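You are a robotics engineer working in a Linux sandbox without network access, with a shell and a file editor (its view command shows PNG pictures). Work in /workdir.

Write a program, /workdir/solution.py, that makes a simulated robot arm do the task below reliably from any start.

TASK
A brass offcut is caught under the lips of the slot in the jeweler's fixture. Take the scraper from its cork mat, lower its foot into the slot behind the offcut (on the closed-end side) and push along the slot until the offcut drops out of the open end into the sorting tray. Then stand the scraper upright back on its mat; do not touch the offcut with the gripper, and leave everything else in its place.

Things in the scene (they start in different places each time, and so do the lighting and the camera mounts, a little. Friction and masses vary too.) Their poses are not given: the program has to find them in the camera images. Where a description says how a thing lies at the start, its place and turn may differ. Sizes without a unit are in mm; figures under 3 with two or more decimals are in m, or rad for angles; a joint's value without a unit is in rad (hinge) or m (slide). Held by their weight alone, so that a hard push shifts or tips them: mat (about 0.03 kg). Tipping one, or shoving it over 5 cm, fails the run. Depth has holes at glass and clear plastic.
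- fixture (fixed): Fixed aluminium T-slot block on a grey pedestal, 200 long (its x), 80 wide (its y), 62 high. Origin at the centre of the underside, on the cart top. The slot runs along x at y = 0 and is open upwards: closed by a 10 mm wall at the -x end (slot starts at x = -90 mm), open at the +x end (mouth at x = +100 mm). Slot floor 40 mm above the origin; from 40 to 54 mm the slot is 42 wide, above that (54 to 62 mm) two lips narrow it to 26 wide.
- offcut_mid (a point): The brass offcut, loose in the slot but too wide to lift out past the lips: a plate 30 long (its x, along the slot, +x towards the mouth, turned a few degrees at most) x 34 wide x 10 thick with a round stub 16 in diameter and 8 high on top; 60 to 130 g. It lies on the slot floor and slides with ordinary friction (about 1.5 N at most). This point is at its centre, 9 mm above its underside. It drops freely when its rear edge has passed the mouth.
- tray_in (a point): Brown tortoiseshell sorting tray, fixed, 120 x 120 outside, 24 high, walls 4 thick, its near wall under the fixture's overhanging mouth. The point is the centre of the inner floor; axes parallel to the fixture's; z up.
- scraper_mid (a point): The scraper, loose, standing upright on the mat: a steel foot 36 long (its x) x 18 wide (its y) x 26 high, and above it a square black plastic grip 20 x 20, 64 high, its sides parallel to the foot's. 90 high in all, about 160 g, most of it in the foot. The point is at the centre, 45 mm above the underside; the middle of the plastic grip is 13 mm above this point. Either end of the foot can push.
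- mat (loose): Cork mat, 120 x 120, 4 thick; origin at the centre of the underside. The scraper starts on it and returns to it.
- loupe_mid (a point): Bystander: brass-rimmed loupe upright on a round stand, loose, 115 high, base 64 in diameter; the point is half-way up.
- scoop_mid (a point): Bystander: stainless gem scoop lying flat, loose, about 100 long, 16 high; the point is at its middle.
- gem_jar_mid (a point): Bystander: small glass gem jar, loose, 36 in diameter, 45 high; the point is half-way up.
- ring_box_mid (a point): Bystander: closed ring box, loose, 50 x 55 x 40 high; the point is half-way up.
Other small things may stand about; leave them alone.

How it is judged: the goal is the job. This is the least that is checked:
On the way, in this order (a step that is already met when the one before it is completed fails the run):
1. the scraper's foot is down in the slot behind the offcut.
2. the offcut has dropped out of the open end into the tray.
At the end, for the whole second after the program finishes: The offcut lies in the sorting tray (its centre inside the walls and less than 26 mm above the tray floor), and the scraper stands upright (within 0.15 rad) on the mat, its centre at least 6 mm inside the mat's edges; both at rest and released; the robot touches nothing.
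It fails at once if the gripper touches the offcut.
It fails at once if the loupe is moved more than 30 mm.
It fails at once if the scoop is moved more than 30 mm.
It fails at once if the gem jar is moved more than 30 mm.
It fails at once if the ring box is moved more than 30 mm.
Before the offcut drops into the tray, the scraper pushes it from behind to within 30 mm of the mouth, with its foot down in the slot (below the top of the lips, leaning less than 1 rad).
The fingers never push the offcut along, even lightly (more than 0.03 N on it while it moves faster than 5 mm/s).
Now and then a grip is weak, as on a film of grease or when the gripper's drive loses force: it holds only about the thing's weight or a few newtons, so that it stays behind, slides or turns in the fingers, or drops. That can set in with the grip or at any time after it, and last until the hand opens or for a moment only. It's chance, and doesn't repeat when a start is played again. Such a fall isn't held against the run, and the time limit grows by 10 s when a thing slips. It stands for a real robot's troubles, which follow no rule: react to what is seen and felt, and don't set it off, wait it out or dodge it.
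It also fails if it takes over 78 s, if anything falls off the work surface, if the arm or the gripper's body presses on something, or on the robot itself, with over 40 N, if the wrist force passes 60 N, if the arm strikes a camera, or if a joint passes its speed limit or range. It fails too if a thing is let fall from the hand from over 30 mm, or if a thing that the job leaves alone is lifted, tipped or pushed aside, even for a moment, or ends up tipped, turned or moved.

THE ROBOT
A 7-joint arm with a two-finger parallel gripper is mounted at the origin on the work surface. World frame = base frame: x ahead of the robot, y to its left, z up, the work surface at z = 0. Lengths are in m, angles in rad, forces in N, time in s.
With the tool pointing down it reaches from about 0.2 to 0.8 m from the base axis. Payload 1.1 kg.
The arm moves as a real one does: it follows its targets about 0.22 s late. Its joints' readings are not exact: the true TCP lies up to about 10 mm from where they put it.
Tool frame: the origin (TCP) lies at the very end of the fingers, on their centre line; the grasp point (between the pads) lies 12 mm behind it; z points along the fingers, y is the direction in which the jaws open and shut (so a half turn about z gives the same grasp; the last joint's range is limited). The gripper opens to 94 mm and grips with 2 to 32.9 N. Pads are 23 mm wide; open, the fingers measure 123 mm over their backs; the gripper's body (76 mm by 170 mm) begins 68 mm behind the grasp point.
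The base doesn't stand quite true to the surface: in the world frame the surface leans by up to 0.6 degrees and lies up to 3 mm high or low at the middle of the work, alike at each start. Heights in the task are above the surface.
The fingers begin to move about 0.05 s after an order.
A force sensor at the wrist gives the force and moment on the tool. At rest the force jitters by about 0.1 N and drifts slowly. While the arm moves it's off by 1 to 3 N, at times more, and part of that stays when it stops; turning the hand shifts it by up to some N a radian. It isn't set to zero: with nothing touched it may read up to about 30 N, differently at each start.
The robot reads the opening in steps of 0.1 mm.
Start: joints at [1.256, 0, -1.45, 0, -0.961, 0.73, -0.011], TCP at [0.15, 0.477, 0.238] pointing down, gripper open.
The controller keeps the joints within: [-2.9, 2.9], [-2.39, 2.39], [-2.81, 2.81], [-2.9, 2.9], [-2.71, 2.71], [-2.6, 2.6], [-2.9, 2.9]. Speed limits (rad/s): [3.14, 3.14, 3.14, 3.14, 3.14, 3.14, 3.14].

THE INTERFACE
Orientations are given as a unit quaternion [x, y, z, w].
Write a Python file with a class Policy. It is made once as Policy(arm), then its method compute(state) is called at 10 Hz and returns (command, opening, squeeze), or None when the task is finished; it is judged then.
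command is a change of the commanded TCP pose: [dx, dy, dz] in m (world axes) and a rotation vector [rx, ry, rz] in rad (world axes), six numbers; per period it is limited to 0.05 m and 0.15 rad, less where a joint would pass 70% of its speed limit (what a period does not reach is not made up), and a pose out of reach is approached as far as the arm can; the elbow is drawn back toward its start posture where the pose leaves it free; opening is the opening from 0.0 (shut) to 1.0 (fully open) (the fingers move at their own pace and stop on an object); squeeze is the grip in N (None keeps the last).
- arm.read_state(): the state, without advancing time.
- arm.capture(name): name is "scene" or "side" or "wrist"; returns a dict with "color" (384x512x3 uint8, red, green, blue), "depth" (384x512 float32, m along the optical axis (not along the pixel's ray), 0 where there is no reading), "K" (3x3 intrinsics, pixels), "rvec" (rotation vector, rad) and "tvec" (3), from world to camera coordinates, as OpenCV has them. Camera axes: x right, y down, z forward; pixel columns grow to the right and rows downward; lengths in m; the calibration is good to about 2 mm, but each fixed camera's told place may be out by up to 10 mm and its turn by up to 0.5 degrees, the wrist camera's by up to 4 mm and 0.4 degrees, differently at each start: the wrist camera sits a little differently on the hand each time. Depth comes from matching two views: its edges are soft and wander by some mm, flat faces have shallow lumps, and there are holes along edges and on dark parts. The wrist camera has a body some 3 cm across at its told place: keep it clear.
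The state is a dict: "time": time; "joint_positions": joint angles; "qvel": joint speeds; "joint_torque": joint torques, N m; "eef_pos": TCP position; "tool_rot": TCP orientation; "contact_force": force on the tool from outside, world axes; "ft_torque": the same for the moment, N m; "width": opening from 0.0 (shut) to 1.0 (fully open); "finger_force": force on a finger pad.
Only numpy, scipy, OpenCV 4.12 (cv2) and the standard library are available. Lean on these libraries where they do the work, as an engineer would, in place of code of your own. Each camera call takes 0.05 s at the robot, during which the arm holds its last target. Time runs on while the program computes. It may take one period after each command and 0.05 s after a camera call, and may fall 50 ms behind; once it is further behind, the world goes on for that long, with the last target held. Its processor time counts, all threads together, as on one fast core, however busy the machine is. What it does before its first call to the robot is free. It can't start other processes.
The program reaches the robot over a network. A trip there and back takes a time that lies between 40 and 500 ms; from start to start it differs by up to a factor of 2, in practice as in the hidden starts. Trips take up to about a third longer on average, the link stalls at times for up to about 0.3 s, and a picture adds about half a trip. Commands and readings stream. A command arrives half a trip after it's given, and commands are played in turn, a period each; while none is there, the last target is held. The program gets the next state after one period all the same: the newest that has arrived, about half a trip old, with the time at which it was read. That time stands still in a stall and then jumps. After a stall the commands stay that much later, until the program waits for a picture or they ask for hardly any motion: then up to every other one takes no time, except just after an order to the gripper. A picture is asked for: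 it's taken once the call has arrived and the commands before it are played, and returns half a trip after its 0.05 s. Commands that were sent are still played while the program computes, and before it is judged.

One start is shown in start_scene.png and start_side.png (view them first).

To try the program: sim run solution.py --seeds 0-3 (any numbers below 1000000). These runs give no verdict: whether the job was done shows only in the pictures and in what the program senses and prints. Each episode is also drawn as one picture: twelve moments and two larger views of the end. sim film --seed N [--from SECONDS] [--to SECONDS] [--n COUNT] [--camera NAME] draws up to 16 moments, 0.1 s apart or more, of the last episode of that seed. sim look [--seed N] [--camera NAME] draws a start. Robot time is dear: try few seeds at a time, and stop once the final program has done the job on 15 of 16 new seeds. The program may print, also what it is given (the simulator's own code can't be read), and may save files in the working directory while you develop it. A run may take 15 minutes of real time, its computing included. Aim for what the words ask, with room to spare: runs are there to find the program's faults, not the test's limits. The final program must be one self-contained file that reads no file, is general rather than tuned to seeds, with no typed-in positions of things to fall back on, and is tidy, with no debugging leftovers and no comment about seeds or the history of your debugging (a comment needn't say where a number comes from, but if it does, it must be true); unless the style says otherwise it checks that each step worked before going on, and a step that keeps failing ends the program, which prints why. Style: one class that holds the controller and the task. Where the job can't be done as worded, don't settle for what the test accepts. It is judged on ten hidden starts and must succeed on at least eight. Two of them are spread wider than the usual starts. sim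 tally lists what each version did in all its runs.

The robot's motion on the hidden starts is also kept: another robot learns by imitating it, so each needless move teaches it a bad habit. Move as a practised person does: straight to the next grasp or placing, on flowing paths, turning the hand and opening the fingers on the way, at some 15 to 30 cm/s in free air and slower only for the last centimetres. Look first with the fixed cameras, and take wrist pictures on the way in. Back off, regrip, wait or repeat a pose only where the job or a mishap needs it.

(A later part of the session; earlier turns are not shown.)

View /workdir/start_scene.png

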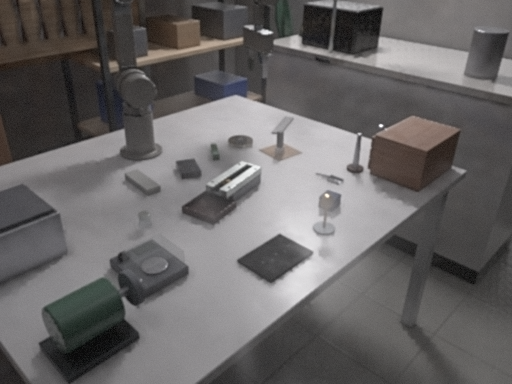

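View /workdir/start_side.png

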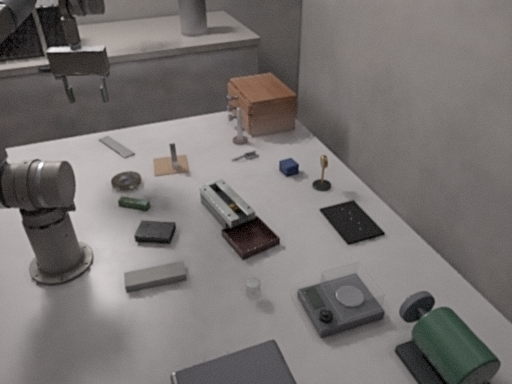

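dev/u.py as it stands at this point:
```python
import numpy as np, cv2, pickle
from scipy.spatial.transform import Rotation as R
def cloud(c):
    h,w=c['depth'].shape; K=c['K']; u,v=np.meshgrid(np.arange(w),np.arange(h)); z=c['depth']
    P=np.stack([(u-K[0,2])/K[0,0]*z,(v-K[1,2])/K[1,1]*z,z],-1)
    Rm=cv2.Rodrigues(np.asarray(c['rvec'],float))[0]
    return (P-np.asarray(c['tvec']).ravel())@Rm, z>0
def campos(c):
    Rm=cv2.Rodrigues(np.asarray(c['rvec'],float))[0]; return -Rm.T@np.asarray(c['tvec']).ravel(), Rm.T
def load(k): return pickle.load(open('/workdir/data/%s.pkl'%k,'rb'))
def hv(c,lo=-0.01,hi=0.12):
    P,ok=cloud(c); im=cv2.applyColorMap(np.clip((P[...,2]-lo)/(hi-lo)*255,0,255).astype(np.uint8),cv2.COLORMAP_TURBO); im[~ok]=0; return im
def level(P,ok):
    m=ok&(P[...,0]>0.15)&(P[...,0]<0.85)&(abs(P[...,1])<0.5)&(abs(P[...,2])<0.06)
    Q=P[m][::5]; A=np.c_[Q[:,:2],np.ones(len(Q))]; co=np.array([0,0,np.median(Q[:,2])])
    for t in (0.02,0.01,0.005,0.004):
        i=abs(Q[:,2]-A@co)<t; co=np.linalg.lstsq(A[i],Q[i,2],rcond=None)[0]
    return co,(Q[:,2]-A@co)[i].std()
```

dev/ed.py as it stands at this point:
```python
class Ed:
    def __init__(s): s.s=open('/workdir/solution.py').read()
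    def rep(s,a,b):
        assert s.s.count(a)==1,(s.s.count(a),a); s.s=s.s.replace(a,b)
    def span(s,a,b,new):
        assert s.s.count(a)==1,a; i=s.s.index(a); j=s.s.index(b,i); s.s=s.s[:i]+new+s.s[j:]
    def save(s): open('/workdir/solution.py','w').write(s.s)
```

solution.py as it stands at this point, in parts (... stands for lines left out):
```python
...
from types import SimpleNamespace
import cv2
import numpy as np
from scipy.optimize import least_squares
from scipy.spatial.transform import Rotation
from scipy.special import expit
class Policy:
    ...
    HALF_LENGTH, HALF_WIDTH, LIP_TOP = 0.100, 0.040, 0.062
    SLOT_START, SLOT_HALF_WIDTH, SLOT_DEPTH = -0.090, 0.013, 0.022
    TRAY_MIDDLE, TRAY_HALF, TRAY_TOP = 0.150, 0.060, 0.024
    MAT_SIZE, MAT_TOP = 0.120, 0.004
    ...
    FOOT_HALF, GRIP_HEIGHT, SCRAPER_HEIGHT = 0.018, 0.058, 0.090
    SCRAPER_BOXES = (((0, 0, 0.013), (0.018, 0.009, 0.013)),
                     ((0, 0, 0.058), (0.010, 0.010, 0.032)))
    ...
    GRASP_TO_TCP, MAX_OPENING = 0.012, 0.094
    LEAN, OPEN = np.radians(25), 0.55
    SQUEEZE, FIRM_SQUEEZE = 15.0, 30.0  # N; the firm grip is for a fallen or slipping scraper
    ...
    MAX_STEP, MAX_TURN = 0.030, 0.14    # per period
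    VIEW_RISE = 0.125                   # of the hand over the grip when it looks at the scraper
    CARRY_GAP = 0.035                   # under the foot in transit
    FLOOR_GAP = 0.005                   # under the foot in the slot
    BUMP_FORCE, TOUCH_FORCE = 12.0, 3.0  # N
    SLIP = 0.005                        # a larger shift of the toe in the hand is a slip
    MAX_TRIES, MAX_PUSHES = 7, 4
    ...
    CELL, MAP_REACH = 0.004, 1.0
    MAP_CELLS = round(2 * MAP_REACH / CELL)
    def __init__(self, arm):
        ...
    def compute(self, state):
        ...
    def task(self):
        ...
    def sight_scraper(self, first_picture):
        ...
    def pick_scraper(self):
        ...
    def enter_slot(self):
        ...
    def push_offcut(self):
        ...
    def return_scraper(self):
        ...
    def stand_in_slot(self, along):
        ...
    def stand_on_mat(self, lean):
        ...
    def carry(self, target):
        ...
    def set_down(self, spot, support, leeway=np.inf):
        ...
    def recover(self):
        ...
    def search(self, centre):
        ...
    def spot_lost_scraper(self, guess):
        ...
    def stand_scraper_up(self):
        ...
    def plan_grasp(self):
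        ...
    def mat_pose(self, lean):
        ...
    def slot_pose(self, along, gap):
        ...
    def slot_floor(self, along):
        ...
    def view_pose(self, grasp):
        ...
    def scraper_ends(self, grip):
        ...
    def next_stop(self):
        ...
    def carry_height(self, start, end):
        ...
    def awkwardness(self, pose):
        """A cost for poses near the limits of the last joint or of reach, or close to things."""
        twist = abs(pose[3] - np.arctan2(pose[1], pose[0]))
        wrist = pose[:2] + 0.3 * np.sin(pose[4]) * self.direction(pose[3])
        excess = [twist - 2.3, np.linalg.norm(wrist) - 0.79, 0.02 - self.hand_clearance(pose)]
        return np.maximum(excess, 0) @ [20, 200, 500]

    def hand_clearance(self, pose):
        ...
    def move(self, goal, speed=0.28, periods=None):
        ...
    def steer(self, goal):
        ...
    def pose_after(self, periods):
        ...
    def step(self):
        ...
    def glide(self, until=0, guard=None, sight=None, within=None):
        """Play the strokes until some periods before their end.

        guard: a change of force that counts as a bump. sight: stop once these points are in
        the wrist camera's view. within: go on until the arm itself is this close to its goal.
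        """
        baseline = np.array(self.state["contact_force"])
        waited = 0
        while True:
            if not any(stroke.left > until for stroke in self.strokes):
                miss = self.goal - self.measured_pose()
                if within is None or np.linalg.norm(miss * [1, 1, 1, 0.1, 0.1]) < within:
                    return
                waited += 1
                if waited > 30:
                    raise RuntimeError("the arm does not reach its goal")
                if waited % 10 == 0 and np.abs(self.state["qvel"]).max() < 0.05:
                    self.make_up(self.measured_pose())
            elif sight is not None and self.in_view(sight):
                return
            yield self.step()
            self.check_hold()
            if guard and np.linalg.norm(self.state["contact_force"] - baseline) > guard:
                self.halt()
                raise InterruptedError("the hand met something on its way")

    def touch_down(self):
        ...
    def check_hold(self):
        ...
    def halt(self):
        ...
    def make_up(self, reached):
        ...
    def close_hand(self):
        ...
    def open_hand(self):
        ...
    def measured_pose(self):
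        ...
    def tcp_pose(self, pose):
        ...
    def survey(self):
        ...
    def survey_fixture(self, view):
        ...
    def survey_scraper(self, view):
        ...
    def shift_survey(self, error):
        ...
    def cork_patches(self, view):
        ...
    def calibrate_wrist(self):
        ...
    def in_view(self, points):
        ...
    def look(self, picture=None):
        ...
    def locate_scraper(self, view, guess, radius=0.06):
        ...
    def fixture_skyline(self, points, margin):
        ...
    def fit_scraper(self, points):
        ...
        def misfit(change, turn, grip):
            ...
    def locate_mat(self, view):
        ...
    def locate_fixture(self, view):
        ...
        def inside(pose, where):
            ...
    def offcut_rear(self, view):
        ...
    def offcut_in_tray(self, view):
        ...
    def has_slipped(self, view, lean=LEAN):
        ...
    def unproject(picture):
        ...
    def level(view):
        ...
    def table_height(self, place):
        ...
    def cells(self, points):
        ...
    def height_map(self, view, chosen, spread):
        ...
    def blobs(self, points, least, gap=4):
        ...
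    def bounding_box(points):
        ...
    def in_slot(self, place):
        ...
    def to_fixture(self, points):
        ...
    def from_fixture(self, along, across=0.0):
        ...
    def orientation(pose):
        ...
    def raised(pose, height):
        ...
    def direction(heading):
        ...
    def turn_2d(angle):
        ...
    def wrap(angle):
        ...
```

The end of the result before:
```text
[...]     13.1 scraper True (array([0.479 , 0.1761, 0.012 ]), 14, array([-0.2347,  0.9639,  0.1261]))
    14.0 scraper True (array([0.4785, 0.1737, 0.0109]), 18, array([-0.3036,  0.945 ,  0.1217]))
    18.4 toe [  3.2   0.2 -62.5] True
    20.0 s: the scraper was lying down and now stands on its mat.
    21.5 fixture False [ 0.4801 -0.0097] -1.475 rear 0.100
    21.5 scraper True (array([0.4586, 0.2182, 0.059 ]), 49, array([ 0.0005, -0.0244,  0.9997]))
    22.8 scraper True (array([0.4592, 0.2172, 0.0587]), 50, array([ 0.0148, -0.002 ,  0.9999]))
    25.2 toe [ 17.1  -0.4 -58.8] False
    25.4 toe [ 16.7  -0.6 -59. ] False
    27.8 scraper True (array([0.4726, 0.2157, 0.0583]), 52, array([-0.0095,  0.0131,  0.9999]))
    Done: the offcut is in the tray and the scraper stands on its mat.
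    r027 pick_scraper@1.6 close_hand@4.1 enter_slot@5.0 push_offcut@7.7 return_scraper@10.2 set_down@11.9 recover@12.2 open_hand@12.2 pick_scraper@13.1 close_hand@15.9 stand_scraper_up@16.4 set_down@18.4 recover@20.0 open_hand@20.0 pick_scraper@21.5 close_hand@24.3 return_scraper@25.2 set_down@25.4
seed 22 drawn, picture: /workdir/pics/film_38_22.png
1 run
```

```bash
cd /workdir/dev; python3 - <<'E'
from u import *
np.set_printoptions(precision=2,suppress=True,linewidth=200)
log,_=load('r026');f0=log[0][0]['contact_force']
for st,p,ph,h in log:
    t=st['time'];g=st['eef_pos']-R.from_quat(st['tool_rot']).apply([0,0,.012])
    if 10.8<t<12.2 or (t>16 and int(t*10)%3==0): print('%.1f'%t,ph[:6],p,((g-p[:3])*1e3).round(),st['joint_positions'],(st['contact_force']-f0).round(),round(st['width']*94,1),round(st['finger_force']))
E
```

View /workdir/pics/film_37_18.png

```text
10.9 close_ [0.56 0.17 0.02 0.26 0.7 ] [0. 0. 4.] [ 0.28  1.04 -0.72  0.02 -0.76  1.33  0.03] [0. 0. 0.] 51.7 0
11.0 close_ [0.56 0.17 0.02 0.26 0.7 ] [0. 0. 3.] [ 0.28  1.04 -0.72  0.02 -0.76  1.33  0.03] [ 0.  0. -0.] 51.7 0
11.1 close_ [0.56 0.17 0.02 0.26 0.7 ] [0. 0. 2.] [ 0.28  1.04 -0.72  0.02 -0.75  1.33  0.03] [1. 0. 0.] 40.6 0
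11.2 close_ [0.56 0.17 0.02 0.26 0.7 ] [0. 0. 1.] [ 0.28  1.04 -0.72  0.02 -0.75  1.33  0.03] [1. 0. 1.] 21.3 0
11.3 stand_ [0.56 0.17 0.02 0.26 0.7 ] [ 1.  1. -3.] [ 0.28  1.04 -0.73  0.02 -0.75  1.33  0.03] [1. 1. 3.] 19.8 30
11.4 stand_ [0.56 0.17 0.03 0.26 0.7 ] [  1.   1. -14.] [ 0.28  1.04 -0.73  0.02 -0.75  1.33  0.03] [1. 1. 5.] 19.8 30
11.5 stand_ [0.56 0.17 0.05 0.26 0.7 ] [  1.   1. -32.] [ 0.28  1.04 -0.73  0.02 -0.75  1.33  0.03] [1. 1. 1.] 19.9 20
11.6 stand_ [0.56 0.17 0.07 0.26 0.7 ] [ -0.   0. -51.] [ 0.28  1.04 -0.73  0.02 -0.75  1.33  0.03] [1. 1. 1.] 19.9 19
11.7 stand_ [0.56 0.17 0.09 0.26 0.7 ] [ -1.   0. -69.] [ 0.28  1.03 -0.73  0.02 -0.75  1.34  0.03] [ 1.  1. -1.] 19.8 19
11.8 stand_ [0.56 0.17 0.11 0.26 0.7 ] [ -3.  -0. -80.] [ 0.28  1.02 -0.73  0.02 -0.75  1.35  0.03] [-0.  1. -1.] 19.8 19
11.9 stand_ [0.56 0.17 0.14 0.26 0.7 ] [ -3.  -1. -83.] [ 0.28  1.   -0.72  0.02 -0.77  1.37  0.03] [-1.  1. -2.] 19.5 19
12.0 open_h [0.55 0.17 0.11 0.26 0.7 ] [ -0.  -0. -30.] [ 0.28  0.98 -0.71  0.02 -0.78  1.39  0.03] [-0.  1.  1.] 7.5 0
12.1 open_h [0.55 0.17 0.08 0.26 0.7 ] [ 1.  0. 23.] [ 0.28  0.95 -0.69  0.02 -0.79  1.41  0.03] [ 1.  1. -0.] 0.9 0
12.2 open_h [0.55 0.17 0.08 0.26 0.7 ] [ 2.  1. 41.] [ 0.28  0.94 -0.67  0.02 -0.79  1.43  0.03] [1. 1. 2.] 10.4 0
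16.3 stand_ [0.6  0.18 0.15 0.2  0.43] [ -0.   1. -81.] [ 0.27  0.89 -0.78  0.03 -0.72  1.21  0.07] [ 2.  1. -2.] 19.7 30
16.6 stand_ [0.6  0.18 0.17 0.2  0.22] [  1.   1. -37.] [ 0.27  0.83 -0.72  0.03 -0.75  1.27  0.08] [ 1. -0. -2.] 19.7 30
16.9 stand_ [ 0.6   0.18  0.17  0.2  -0.16] [5. 1. 2.] [ 0.27  0.65 -0.86  0.03 -0.77  1.12  0.08] [ 1.  1. -1.] 19.7 30
17.2 stand_ [ 0.6   0.18  0.17  0.2  -0.57] [ 4. -3.  6.] [ 0.28  0.36 -1.23  0.   -0.76  0.76  0.09] [ 2.  1. -1.] 19.7 30
17.5 stand_ [ 0.59  0.18  0.17  0.2  -0.93] [18. -7.  8.] [ 0.31  0.02 -1.68 -0.07 -0.67  0.32  0.16] [ 3.  1. -2.] 19.7 30
17.8 stand_ [ 0.54  0.19  0.17  0.2  -1.1 ] [ 67. -22.  11.] [ 0.37 -0.22 -2.05 -0.33 -0.54 -0.01  0.44] [ 3.  2. -0.] 19.7 30
18.1 stand_ [ 0.47  0.2   0.16  0.2  -1.1 ] [106. -30.  17.] [ 0.46 -0.41 -2.35 -0.88 -0.38 -0.03  1.02] [4. 1. 1.] 19.7 30
18.4 stand_ [ 0.41  0.2   0.16  0.2  -1.1 ] [101. -22.  19.] [ 0.6  -0.66 -2.55 -1.   -0.4   0.05  1.18] [ 3.  1. -1.] 19.7 30
18.9 set_do [ 0.39  0.21  0.11  0.2  -1.1 ] [ 35. -13.  53.] [ 0.91 -1.04 -2.75 -0.96 -0.61  0.19  1.22] [3. 1. 0.] 19.7 30
19.2 set_do [ 0.39  0.21  0.07  0.2  -1.1 ] [ 21. -10.  67.] [ 1.03 -0.99 -2.79 -1.07 -0.74  0.11  1.43] [ 4.  2. -0.] 19.7 30
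19.5 set_do [ 0.39  0.21  0.06  0.2  -1.1 ] [ 21. -10.  35.] [ 1.11 -0.72 -2.8  -1.3  -0.86 -0.04  1.81] [ 4.  1. -1.] 19.7 30
19.8 set_do [ 0.39  0.21  0.05  0.2  -1.1 ] [21. -9. 16.] [ 1.14 -0.56 -2.8  -1.44 -0.91 -0.11  2.03] [ 3.  1. -0.] 19.7 30
20.1 set_do [ 0.39  0.21  0.05  0.2  -1.1 ] [18. -8.  7.] [ 1.15 -0.51 -2.81 -1.48 -0.92 -0.12  2.09] [3. 1. 0.] 19.7 30
20.4 open_h [ 0.41  0.2   0.07  0.17 -1.04] [-2.  2. -8.] [ 1.15 -0.5  -2.81 -1.49 -0.93 -0.14  2.09] [2. 2. 1.] 29.3 0
20.7 open_h [ 0.41  0.2   0.12  0.17 -1.04] [ 11.  -6. -55.] [ 1.08 -0.47 -2.73 -1.4  -0.97 -0.24  1.95] [4. 1. 1.] 51.6 0
21.0 open_h [ 0.41  0.2   0.17  0.17 -1.02] [ 16. -12. -75.] [ 1.08 -0.53 -2.65 -1.24 -1.12 -0.34  1.75] [ 3.  1. -0.] 51.7 0
21.3 open_h [ 0.4   0.2   0.18  0.17 -0.8 ] [ 20.  -9. -29.] [ 1.08 -0.61 -2.51 -1.04 -1.27 -0.41  1.47] [2. 1. 2.] 51.7 0
21.6 open_h [ 0.39  0.2   0.18  0.17 -0.42] [ 23. -11.  -6.] [ 0.92 -0.56 -2.28 -0.7  -1.35 -0.43  1.03] [3. 1. 1.] 51.7 0
21.9 open_h [ 0.39  0.2   0.18  0.17 -0.01] [ 23. -13.  -5.] [ 0.65 -0.33 -1.93 -0.27 -1.4  -0.23  0.54] [3. 2. 0.] 51.7 0
22.2 open_h [0.38 0.2  0.18 0.17 0.32] [ 22. -10.  -3.] [ 0.49 -0.03 -1.58 -0.05 -1.42  0.13  0.31] [ 2.  1. -0.] 51.7 0
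22.5 open_h [0.38 0.2  0.18 0.17 0.44] [16. -8. -3.] [ 0.42  0.24 -1.31  0.04 -1.42  0.46  0.24] [1. 1. 0.] 51.7 0
22.8 open_h [0.38 0.2  0.18 0.17 0.44] [12. -8. -3.] [ 0.39  0.39 -1.19  0.08 -1.4   0.65  0.23] [ 1.  1. -0.] 51.7 0
23.1 open_h [0.38 0.2  0.18 0.17 0.44] [15. -7. -0.] [ 0.38  0.39 -1.18  0.09 -1.35  0.71  0.22] [ 1.  1. -0.] 51.7 0
23.4 open_h [0.38 0.2  0.18 0.17 0.44] [17. -7.  2.] [ 0.38  0.38 -1.19  0.09 -1.32  0.75  0.22] [ 1.  1. -0.] 51.7 0
23.7 open_h [0.38 0.2  0.18 0.17 0.44] [17. -8.  2.] [ 0.38  0.37 -1.21  0.09 -1.29  0.77  0.22] [1. 1. 0.] 51.7 0
24.0 open_h [0.38 0.2  0.18 0.17 0.44] [16. -8.  2.] [ 0.38  0.36 -1.22  0.09 -1.26  0.8   0.22] [1. 1. 0.] 51.7 0
24.3 open_h [0.38 0.2  0.18 0.17 0.44] [16. -8.  2.] [ 0.38  0.35 -1.23  0.09 -1.23  0.82  0.22] [1. 1. 0.] 51.7 0
24.6 open_h [0.38 0.2  0.18 0.17 0.44] [16. -8.  2.] [ 0.38  0.35 -1.24  0.09 -1.21  0.84  0.22] [1. 1. 0.] 51.7 0
24.9 open_h [0.38 0.2  0.18 0.17 0.44] [16. -8.  2.] [ 0.38  0.34 -1.25  0.09 -1.19  0.85  0.22] [1. 1. 0.] 51.7 0
25.2 open_h [0.38 0.2  0.18 0.17 0.44] [16. -8.  2.] [ 0.38  0.33 -1.26  0.09 -1.17  0.87  0.22] [1. 1. 0.] 51.7 0
25.5 open_h [0.39 0.2  0.18 0.18 0.49] [ 3. -1.  0.] [ 0.38  0.33 -1.27  0.09 -1.16  0.88  0.22] [1. 1. 0.] 51.7 0
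25.8 open_h [0.38 0.2  0.18 0.17 0.44] [15. -9.  2.] [ 0.38  0.32 -1.28  0.09 -1.14  0.89  0.22] [1. 1. 0.] 51.7 0
```

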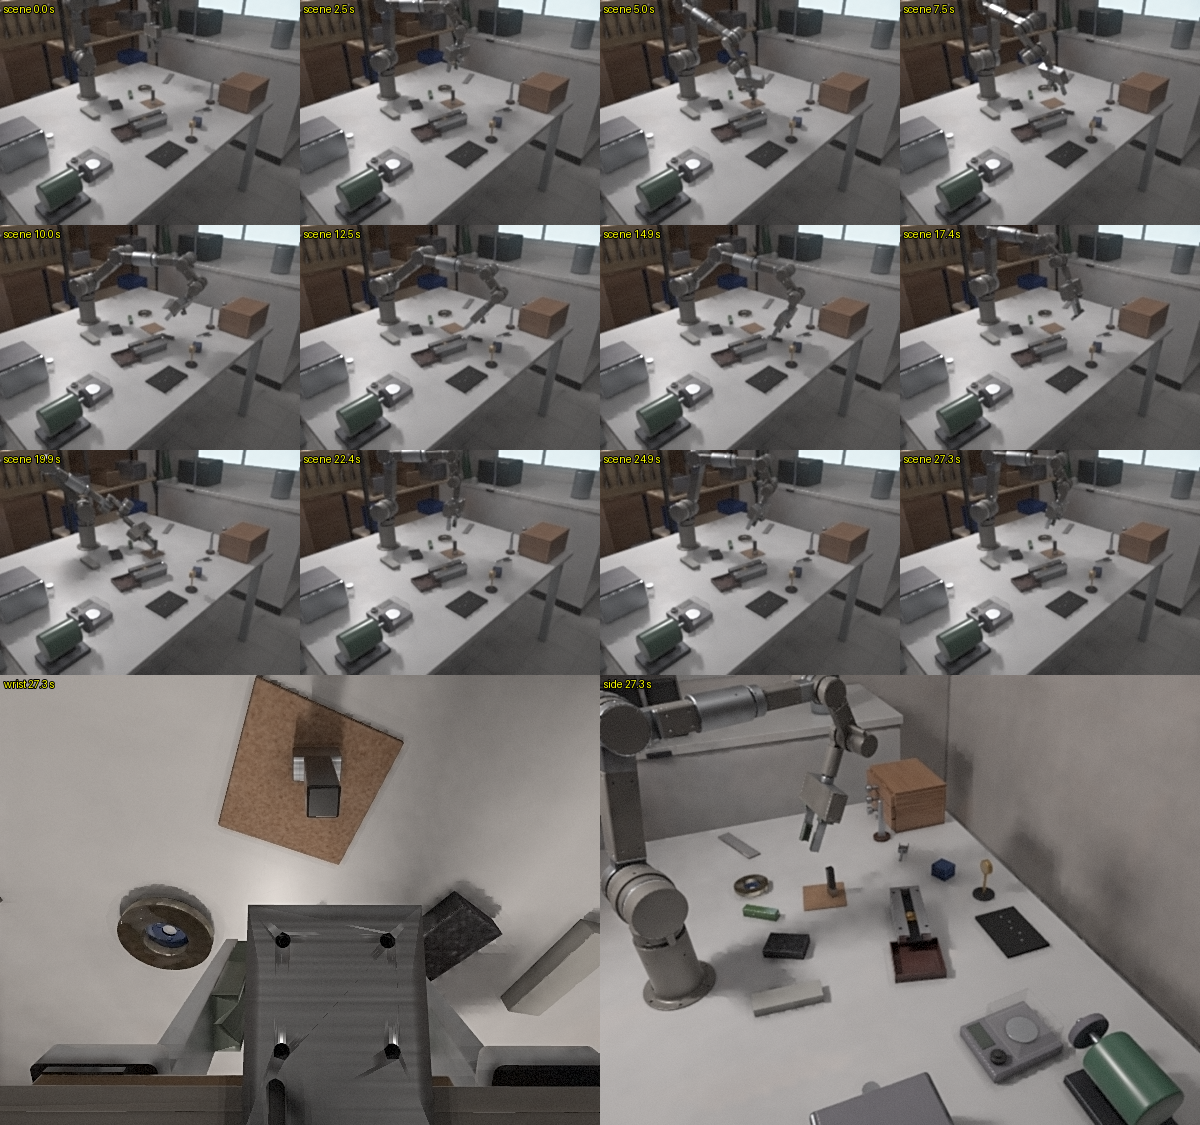

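```bash
cd /workdir/dev; python3 - <<'E'
from ed import Ed
e=Ed()
e.rep('''        wrist = pose[:2] + 0.3 * np.sin(pose[4]) * self.direction(pose[3])
        excess = [twist - 2.3, np.linalg.norm(wrist) - 0.79, 0.02 - self.hand_clearance(pose)]
        return np.maximum(excess, 0) @ [20, 200, 500]
''','''        reach = np.linalg.norm(pose[:2] + 0.3 * np.sin(pose[4]) * self.direction(pose[3]))
        excess = [twist - 2.3, reach - 0.79, 0.28 - reach, 0.02 - self.hand_clearance(pose)]
        return np.maximum(excess, 0) @ [20, 200, 200, 500]
''')
e.rep('''                if waited > 30:
                    raise RuntimeError("the arm does not reach its goal")
                if waited % 10 == 0 and np.abs(self.state["qvel"]).max() < 0.05:
''','''                if waited == 40:
                    raise RuntimeError("the arm does not reach its goal")
                if waited % 12 == 0:
''')
e.save()
E
cd /workdir; sim run solution.py --seeds 100-107
```

```text
seed 100: ran (17.77 s)
  peaks (forces smoothed over 0.04 s; joint_speed as a share of its limit): {'wrist_N': 6.22, 'joint_speed': 0.28}
  printed:
    Done: the offcut is in the tray and the scraper stands on its mat.
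seed 101: ran (18.46 s)
  peaks (forces smoothed over 0.04 s; joint_speed as a share of its limit): {'wrist_N': 2.89, 'joint_speed': 0.3}
  printed:
    Done: the offcut is in the tray and the scraper stands on its mat.
seed 102: ran (18.08 s)
  peaks (forces smoothed over 0.04 s; joint_speed as a share of its limit): {'wrist_N': 2.67, 'joint_speed': 0.31}
  printed:
    Done: the offcut is in the tray and the scraper stands on its mat.
seed 103: ran (17.89 s)
  peaks (forces smoothed over 0.04 s; joint_speed as a share of its limit): {'wrist_N': 4.24, 'joint_speed': 0.2}
  printed:
    Done: the offcut is in the tray and the scraper stands on its mat.
seed 104: ran (17.33 s)
  peaks (forces smoothed over 0.04 s; joint_speed as a share of its limit): {'wrist_N': 5.47, 'joint_speed': 0.34}
  printed:
    Done: the offcut is in the tray and the scraper stands on its mat.
seed 105: ran (16.62 s)
  peaks (forces smoothed over 0.04 s; joint_speed as a share of its limit): {'wrist_N': 2.92, 'joint_speed': 0.32}
  printed:
    Done: the offcut is in the tray and the scraper stands on its mat.
seed 106: ran (17.59 s)
  peaks (forces smoothed over 0.04 s; joint_speed as a share of its limit): {'wrist_N': 5.22, 'joint_speed': 0.21}
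  printed:
    Done: the offcut is in the tray and the scraper stands on its mat.
seed 107: ran (17.4 s)
  peaks (forces smoothed over 0.04 s; joint_speed as a share of its limit): {'wrist_N': 3.32, 'joint_speed': 0.23}
  printed:
    Done: the offcut is in the tray and the scraper stands on its mat.
seed 100 drawn, picture: /workdir/pics/film_46_100.png
seed 101 drawn, picture: /workdir/pics/film_46_101.png
seed 102 drawn, picture: /workdir/pics/film_46_102.png
seed 103 drawn, picture: /workdir/pics/film_46_103.png
seed 104 drawn, picture: /workdir/pics/film_46_104.png
seed 105 drawn, picture: /workdir/pics/film_46_105.png
seed 106 drawn, picture: /workdir/pics/film_46_106.png
seed 107 drawn, picture: /workdir/pics/film_46_107.png
8 run
```

```bash
cd /workdir; sim run solution.py --seeds 108-115 | grep -v drawn; sim tally | tail -8; python3 - <<'E'
import cv2,glob,numpy as np
for name,S in (('a',range(100,108)),('b',range(108,116))):
    T=[]
    for s in S:
        im=cv2.imread(glob.glob('pics/film_*_%d.png'%s)[0])[675:];im=cv2.resize(im,None,fx=.8,fy=.8,interpolation=cv2.INTER_AREA);cv2.putText(im,str(s),(10,50),0,1,(0,255,255),2);T.append(im)
    cv2.imwrite('pics/%s.png'%name,np.vstack([np.hstack(T[i:i+2]) for i in range(0,8,2)]))
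E
```

View /workdir/pics/a.png

View /workdir/pics/b.png

```text
seed 108: ran (16.81 s, 0.05 s of it while the program computed)
  peaks (forces smoothed over 0.04 s; joint_speed as a share of its limit): {'wrist_N': 5.29, 'joint_speed': 0.31}
  printed:
    Done: the offcut is in the tray and the scraper stands on its mat.
seed 109: ran (16.57 s)
  peaks (forces smoothed over 0.04 s; joint_speed as a share of its limit): {'wrist_N': 5.46, 'joint_speed': 0.35}
  printed:
    Done: the offcut is in the tray and the scraper stands on its mat.
seed 110: ran (18.19 s)
  peaks (forces smoothed over 0.04 s; joint_speed as a share of its limit): {'wrist_N': 9.06, 'joint_speed': 0.28}
  printed:
    Done: the offcut is in the tray and the scraper stands on its mat.
seed 111: ran (16.64 s)
  peaks (forces smoothed over 0.04 s; joint_speed as a share of its limit): {'wrist_N': 5.45, 'joint_speed': 0.31}
  printed:
    Done: the offcut is in the tray and the scraper stands on its mat.
seed 112: ran (18.17 s)
  peaks (forces smoothed over 0.04 s; joint_speed as a share of its limit): {'wrist_N': 7.2, 'joint_speed': 0.28}
  printed:
    Done: the offcut is in the tray and the scraper stands on its mat.
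seed 113: ran (17.86 s)
  peaks (forces smoothed over 0.04 s; joint_speed as a share of its limit): {'wrist_N': 2.65, 'joint_speed': 0.29}
  printed:
    Done: the offcut is in the tray and the scraper stands on its mat.
seed 114: ran (16.77 s)
  peaks (forces smoothed over 0.04 s; joint_speed as a share of its limit): {'wrist_N': 3.91, 'joint_speed': 0.21}
  printed:
    Done: the offcut is in the tray and the scraper stands on its mat.
seed 115: ran (22.06 s)
  peaks (forces smoothed over 0.04 s; joint_speed as a share of its limit): {'wrist_N': 17.4, 'joint_speed': 0.27}
  printed:
    7.6 s: the hand met something on its way.
    10.8 s: the hand met something on its way.
    Done: the offcut is in the tray and the scraper stands on its mat.
8 run
version 13, dev/traced.py: 1 runs, on seeds 15; peak wrist force 3 N, highest fall 8 mm, largest shift of a thing to be left alone 0 mm
version 14, dev/traced.py: 1 runs, on seeds 16; peak wrist force 8 N, highest fall 7 mm, largest shift of a thing to be left alone 0 mm
version 15, dev/traced.py: 1 runs, on seeds 17; peak wrist force 7 N, highest fall 73 mm, largest shift of a thing to be left alone 0 mm
version 16, dev/traced.py: 2 runs, on seeds 18-19; peak wrist force 16 N, highest fall 74 mm, largest shift of a thing to be left alone 0 mm
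version 17, dev/traced.py: 3 runs, on seeds 20-22; peak wrist force 6 N, highest fall 58 mm, largest shift of a thing to be left alone 0 mm
version 18, dev/traced.py: 1 runs, on seeds 18; peak wrist force 5 N, highest fall 65 mm, largest shift of a thing to be left alone 0 mm
version 19, dev/traced.py: 1 runs, on seeds 22; peak wrist force 8 N, highest fall 20 mm, largest shift of a thing to be left alone 0 mm
version 20, solution.py as it stands: 16 runs, on seeds 100-115; peak wrist force 17 N, highest fall 12 mm, largest shift of a thing to be left alone 0 mm
```

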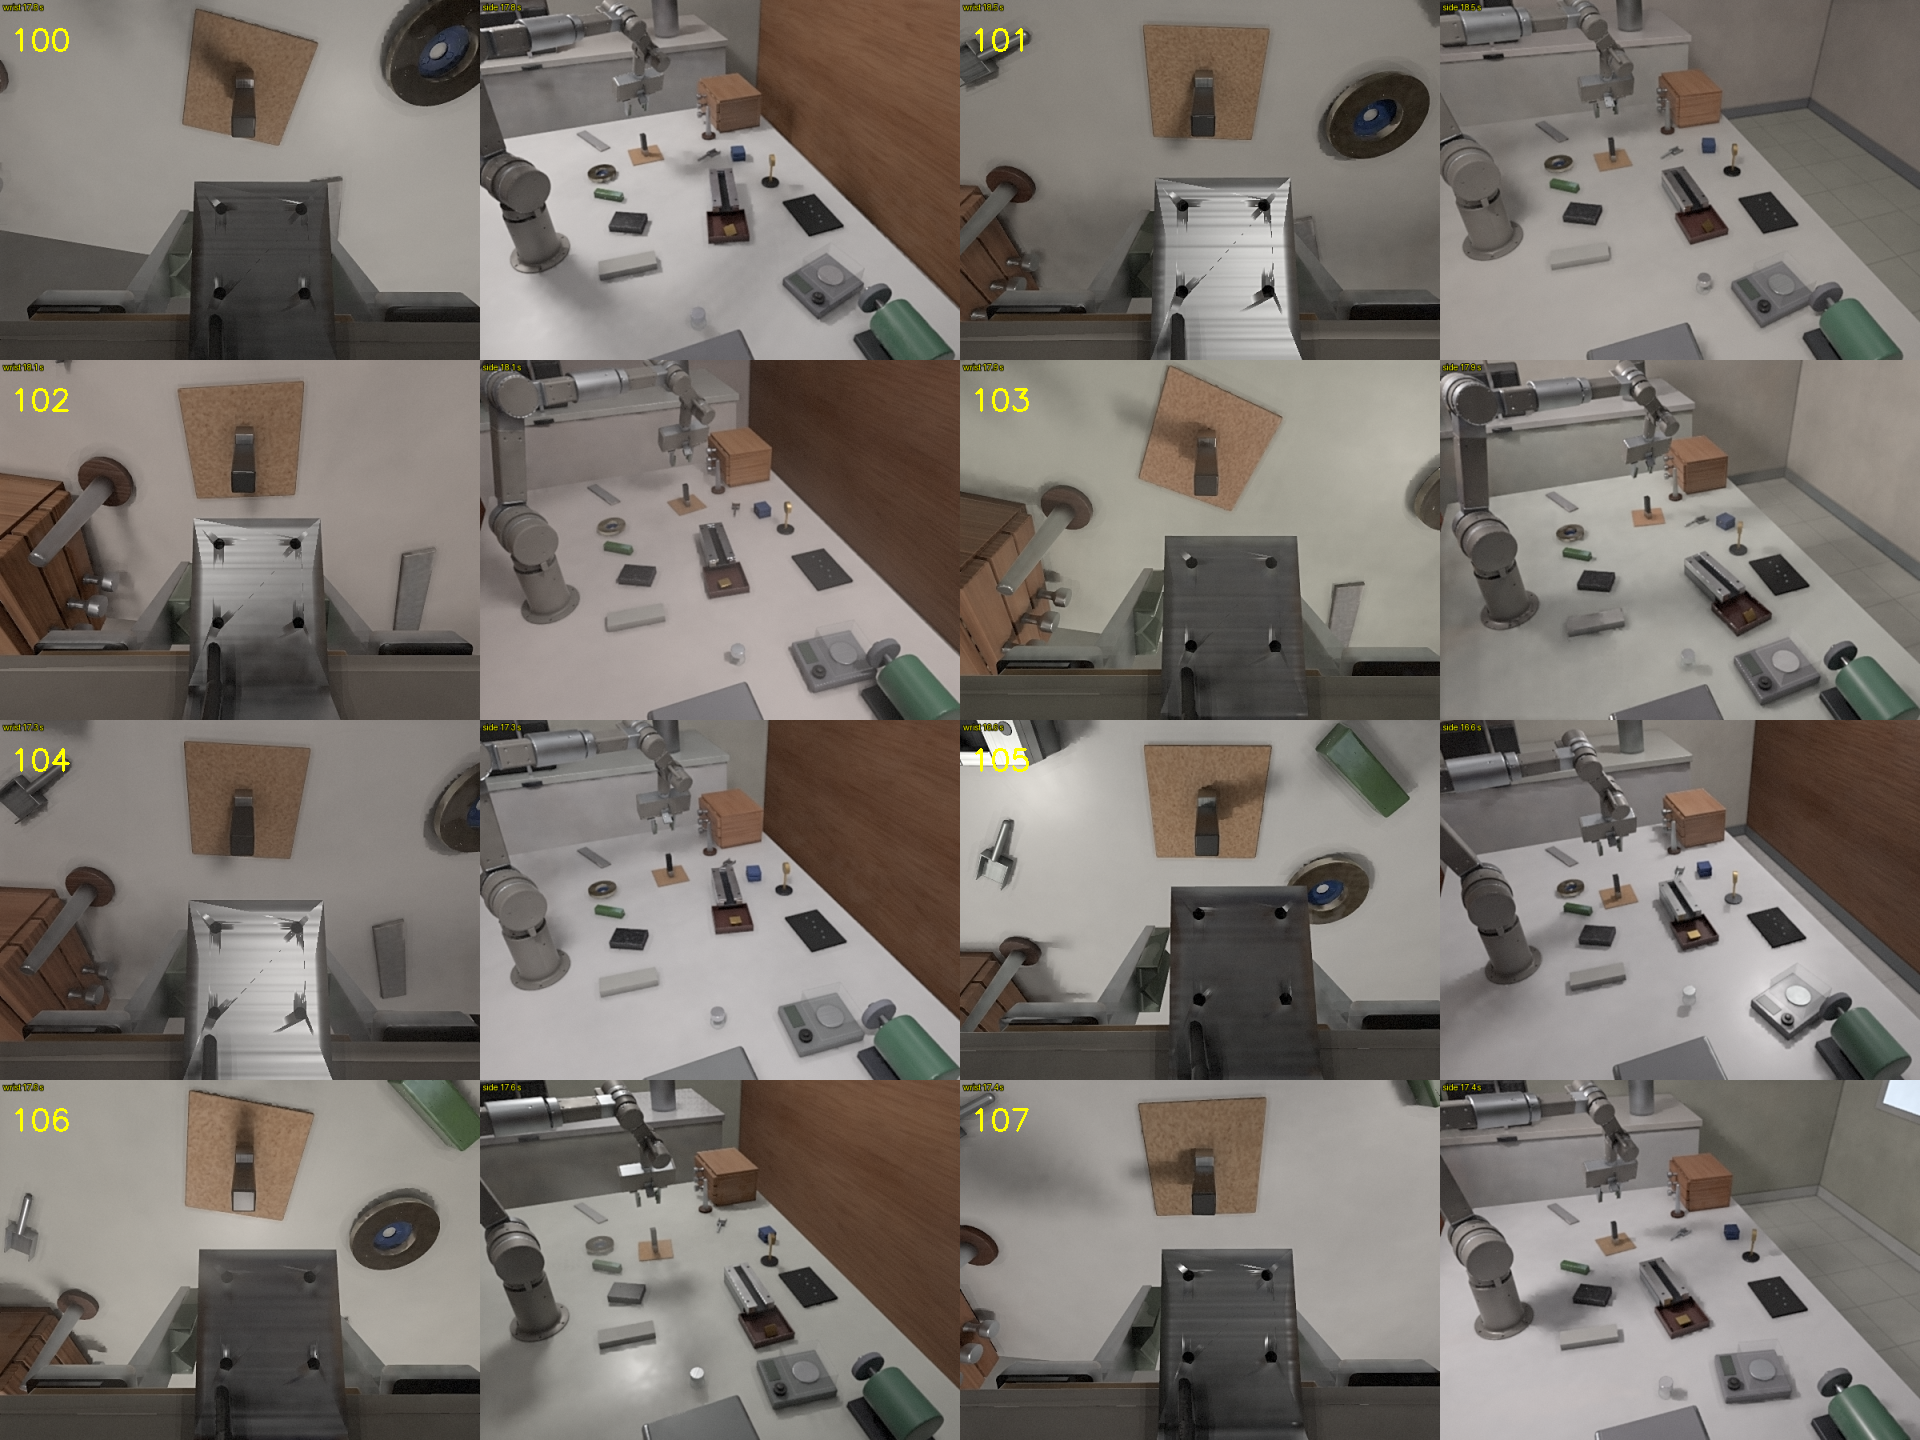

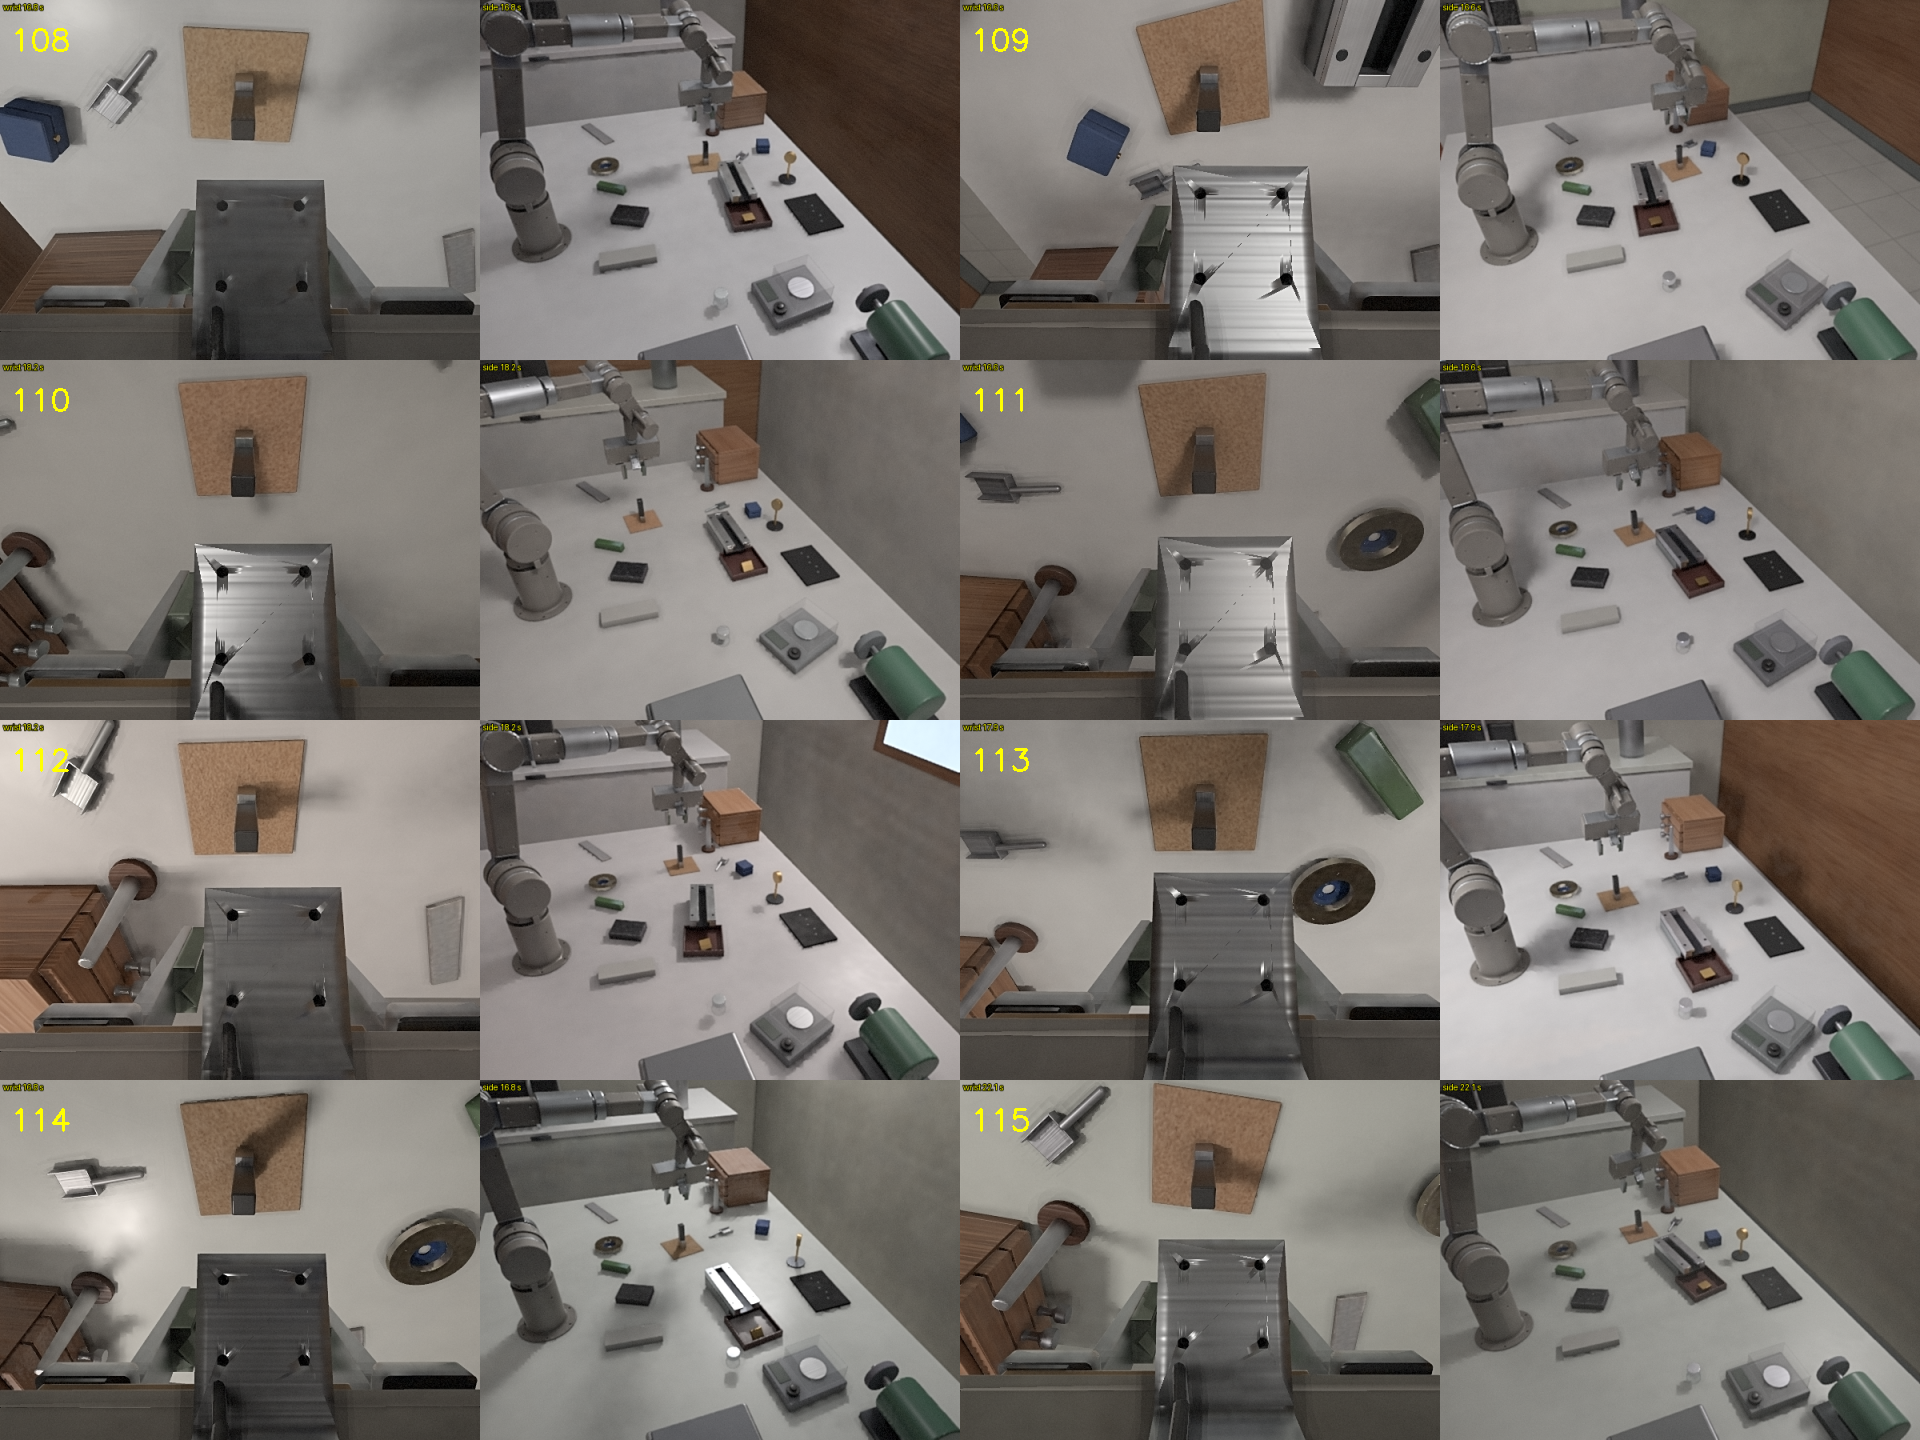

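```bash
cd /workdir; f=$(sim film --seed 115 --from 6.3 --to 12.3 --n 16 --camera wrist | sed 's/picture: //'); echo $f; cp $f pics/a.png; sim tally
```

View /workdir/pics/a.png

```text
/workdir/pics/part_0_115.png
versions 1-8: 24 runs
version 9, dev/traced.py: 1 runs, on seeds 11; peak wrist force 9 N, highest fall 84 mm, largest shift of a thing to be left alone 0 mm
version 10, dev/traced.py: 1 runs, on seeds 12; peak wrist force 23 N, highest fall 5 mm, largest shift of a thing to be left alone 0 mm
version 11, dev/traced.py: 1 runs, on seeds 13; peak wrist force 8 N, highest fall 11 mm, largest shift of a thing to be left alone 0 mm
version 12, dev/traced.py: 1 runs, on seeds 14; peak wrist force 5 N, highest fall 29 mm, largest shift of a thing to be left alone 0 mm
version 13, dev/traced.py: 1 runs, on seeds 15; peak wrist force 3 N, highest fall 8 mm, largest shift of a thing to be left alone 0 mm
version 14, dev/traced.py: 1 runs, on seeds 16; peak wrist force 8 N, highest fall 7 mm, largest shift of a thing to be left alone 0 mm
version 15, dev/traced.py: 1 runs, on seeds 17; peak wrist force 7 N, highest fall 73 mm, largest shift of a thing to be left alone 0 mm
version 16, dev/traced.py: 2 runs, on seeds 18-19; peak wrist force 16 N, highest fall 74 mm, largest shift of a thing to be left alone 0 mm
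version 17, dev/traced.py: 3 runs, on seeds 20-22; peak wrist force 6 N, highest fall 58 mm, largest shift of a thing to be left alone 0 mm
version 18, dev/traced.py: 1 runs, on seeds 18; peak wrist force 5 N, highest fall 65 mm, largest shift of a thing to be left alone 0 mm
version 19, dev/traced.py: 1 runs, on seeds 22; peak wrist force 8 N, highest fall 20 mm, largest shift of a thing to be left alone 0 mm
version 20, solution.py as it stands: 16 runs, on seeds 100-115; peak wrist force 17 N, highest fall 12 mm, largest shift of a thing to be left alone 0 mm
```

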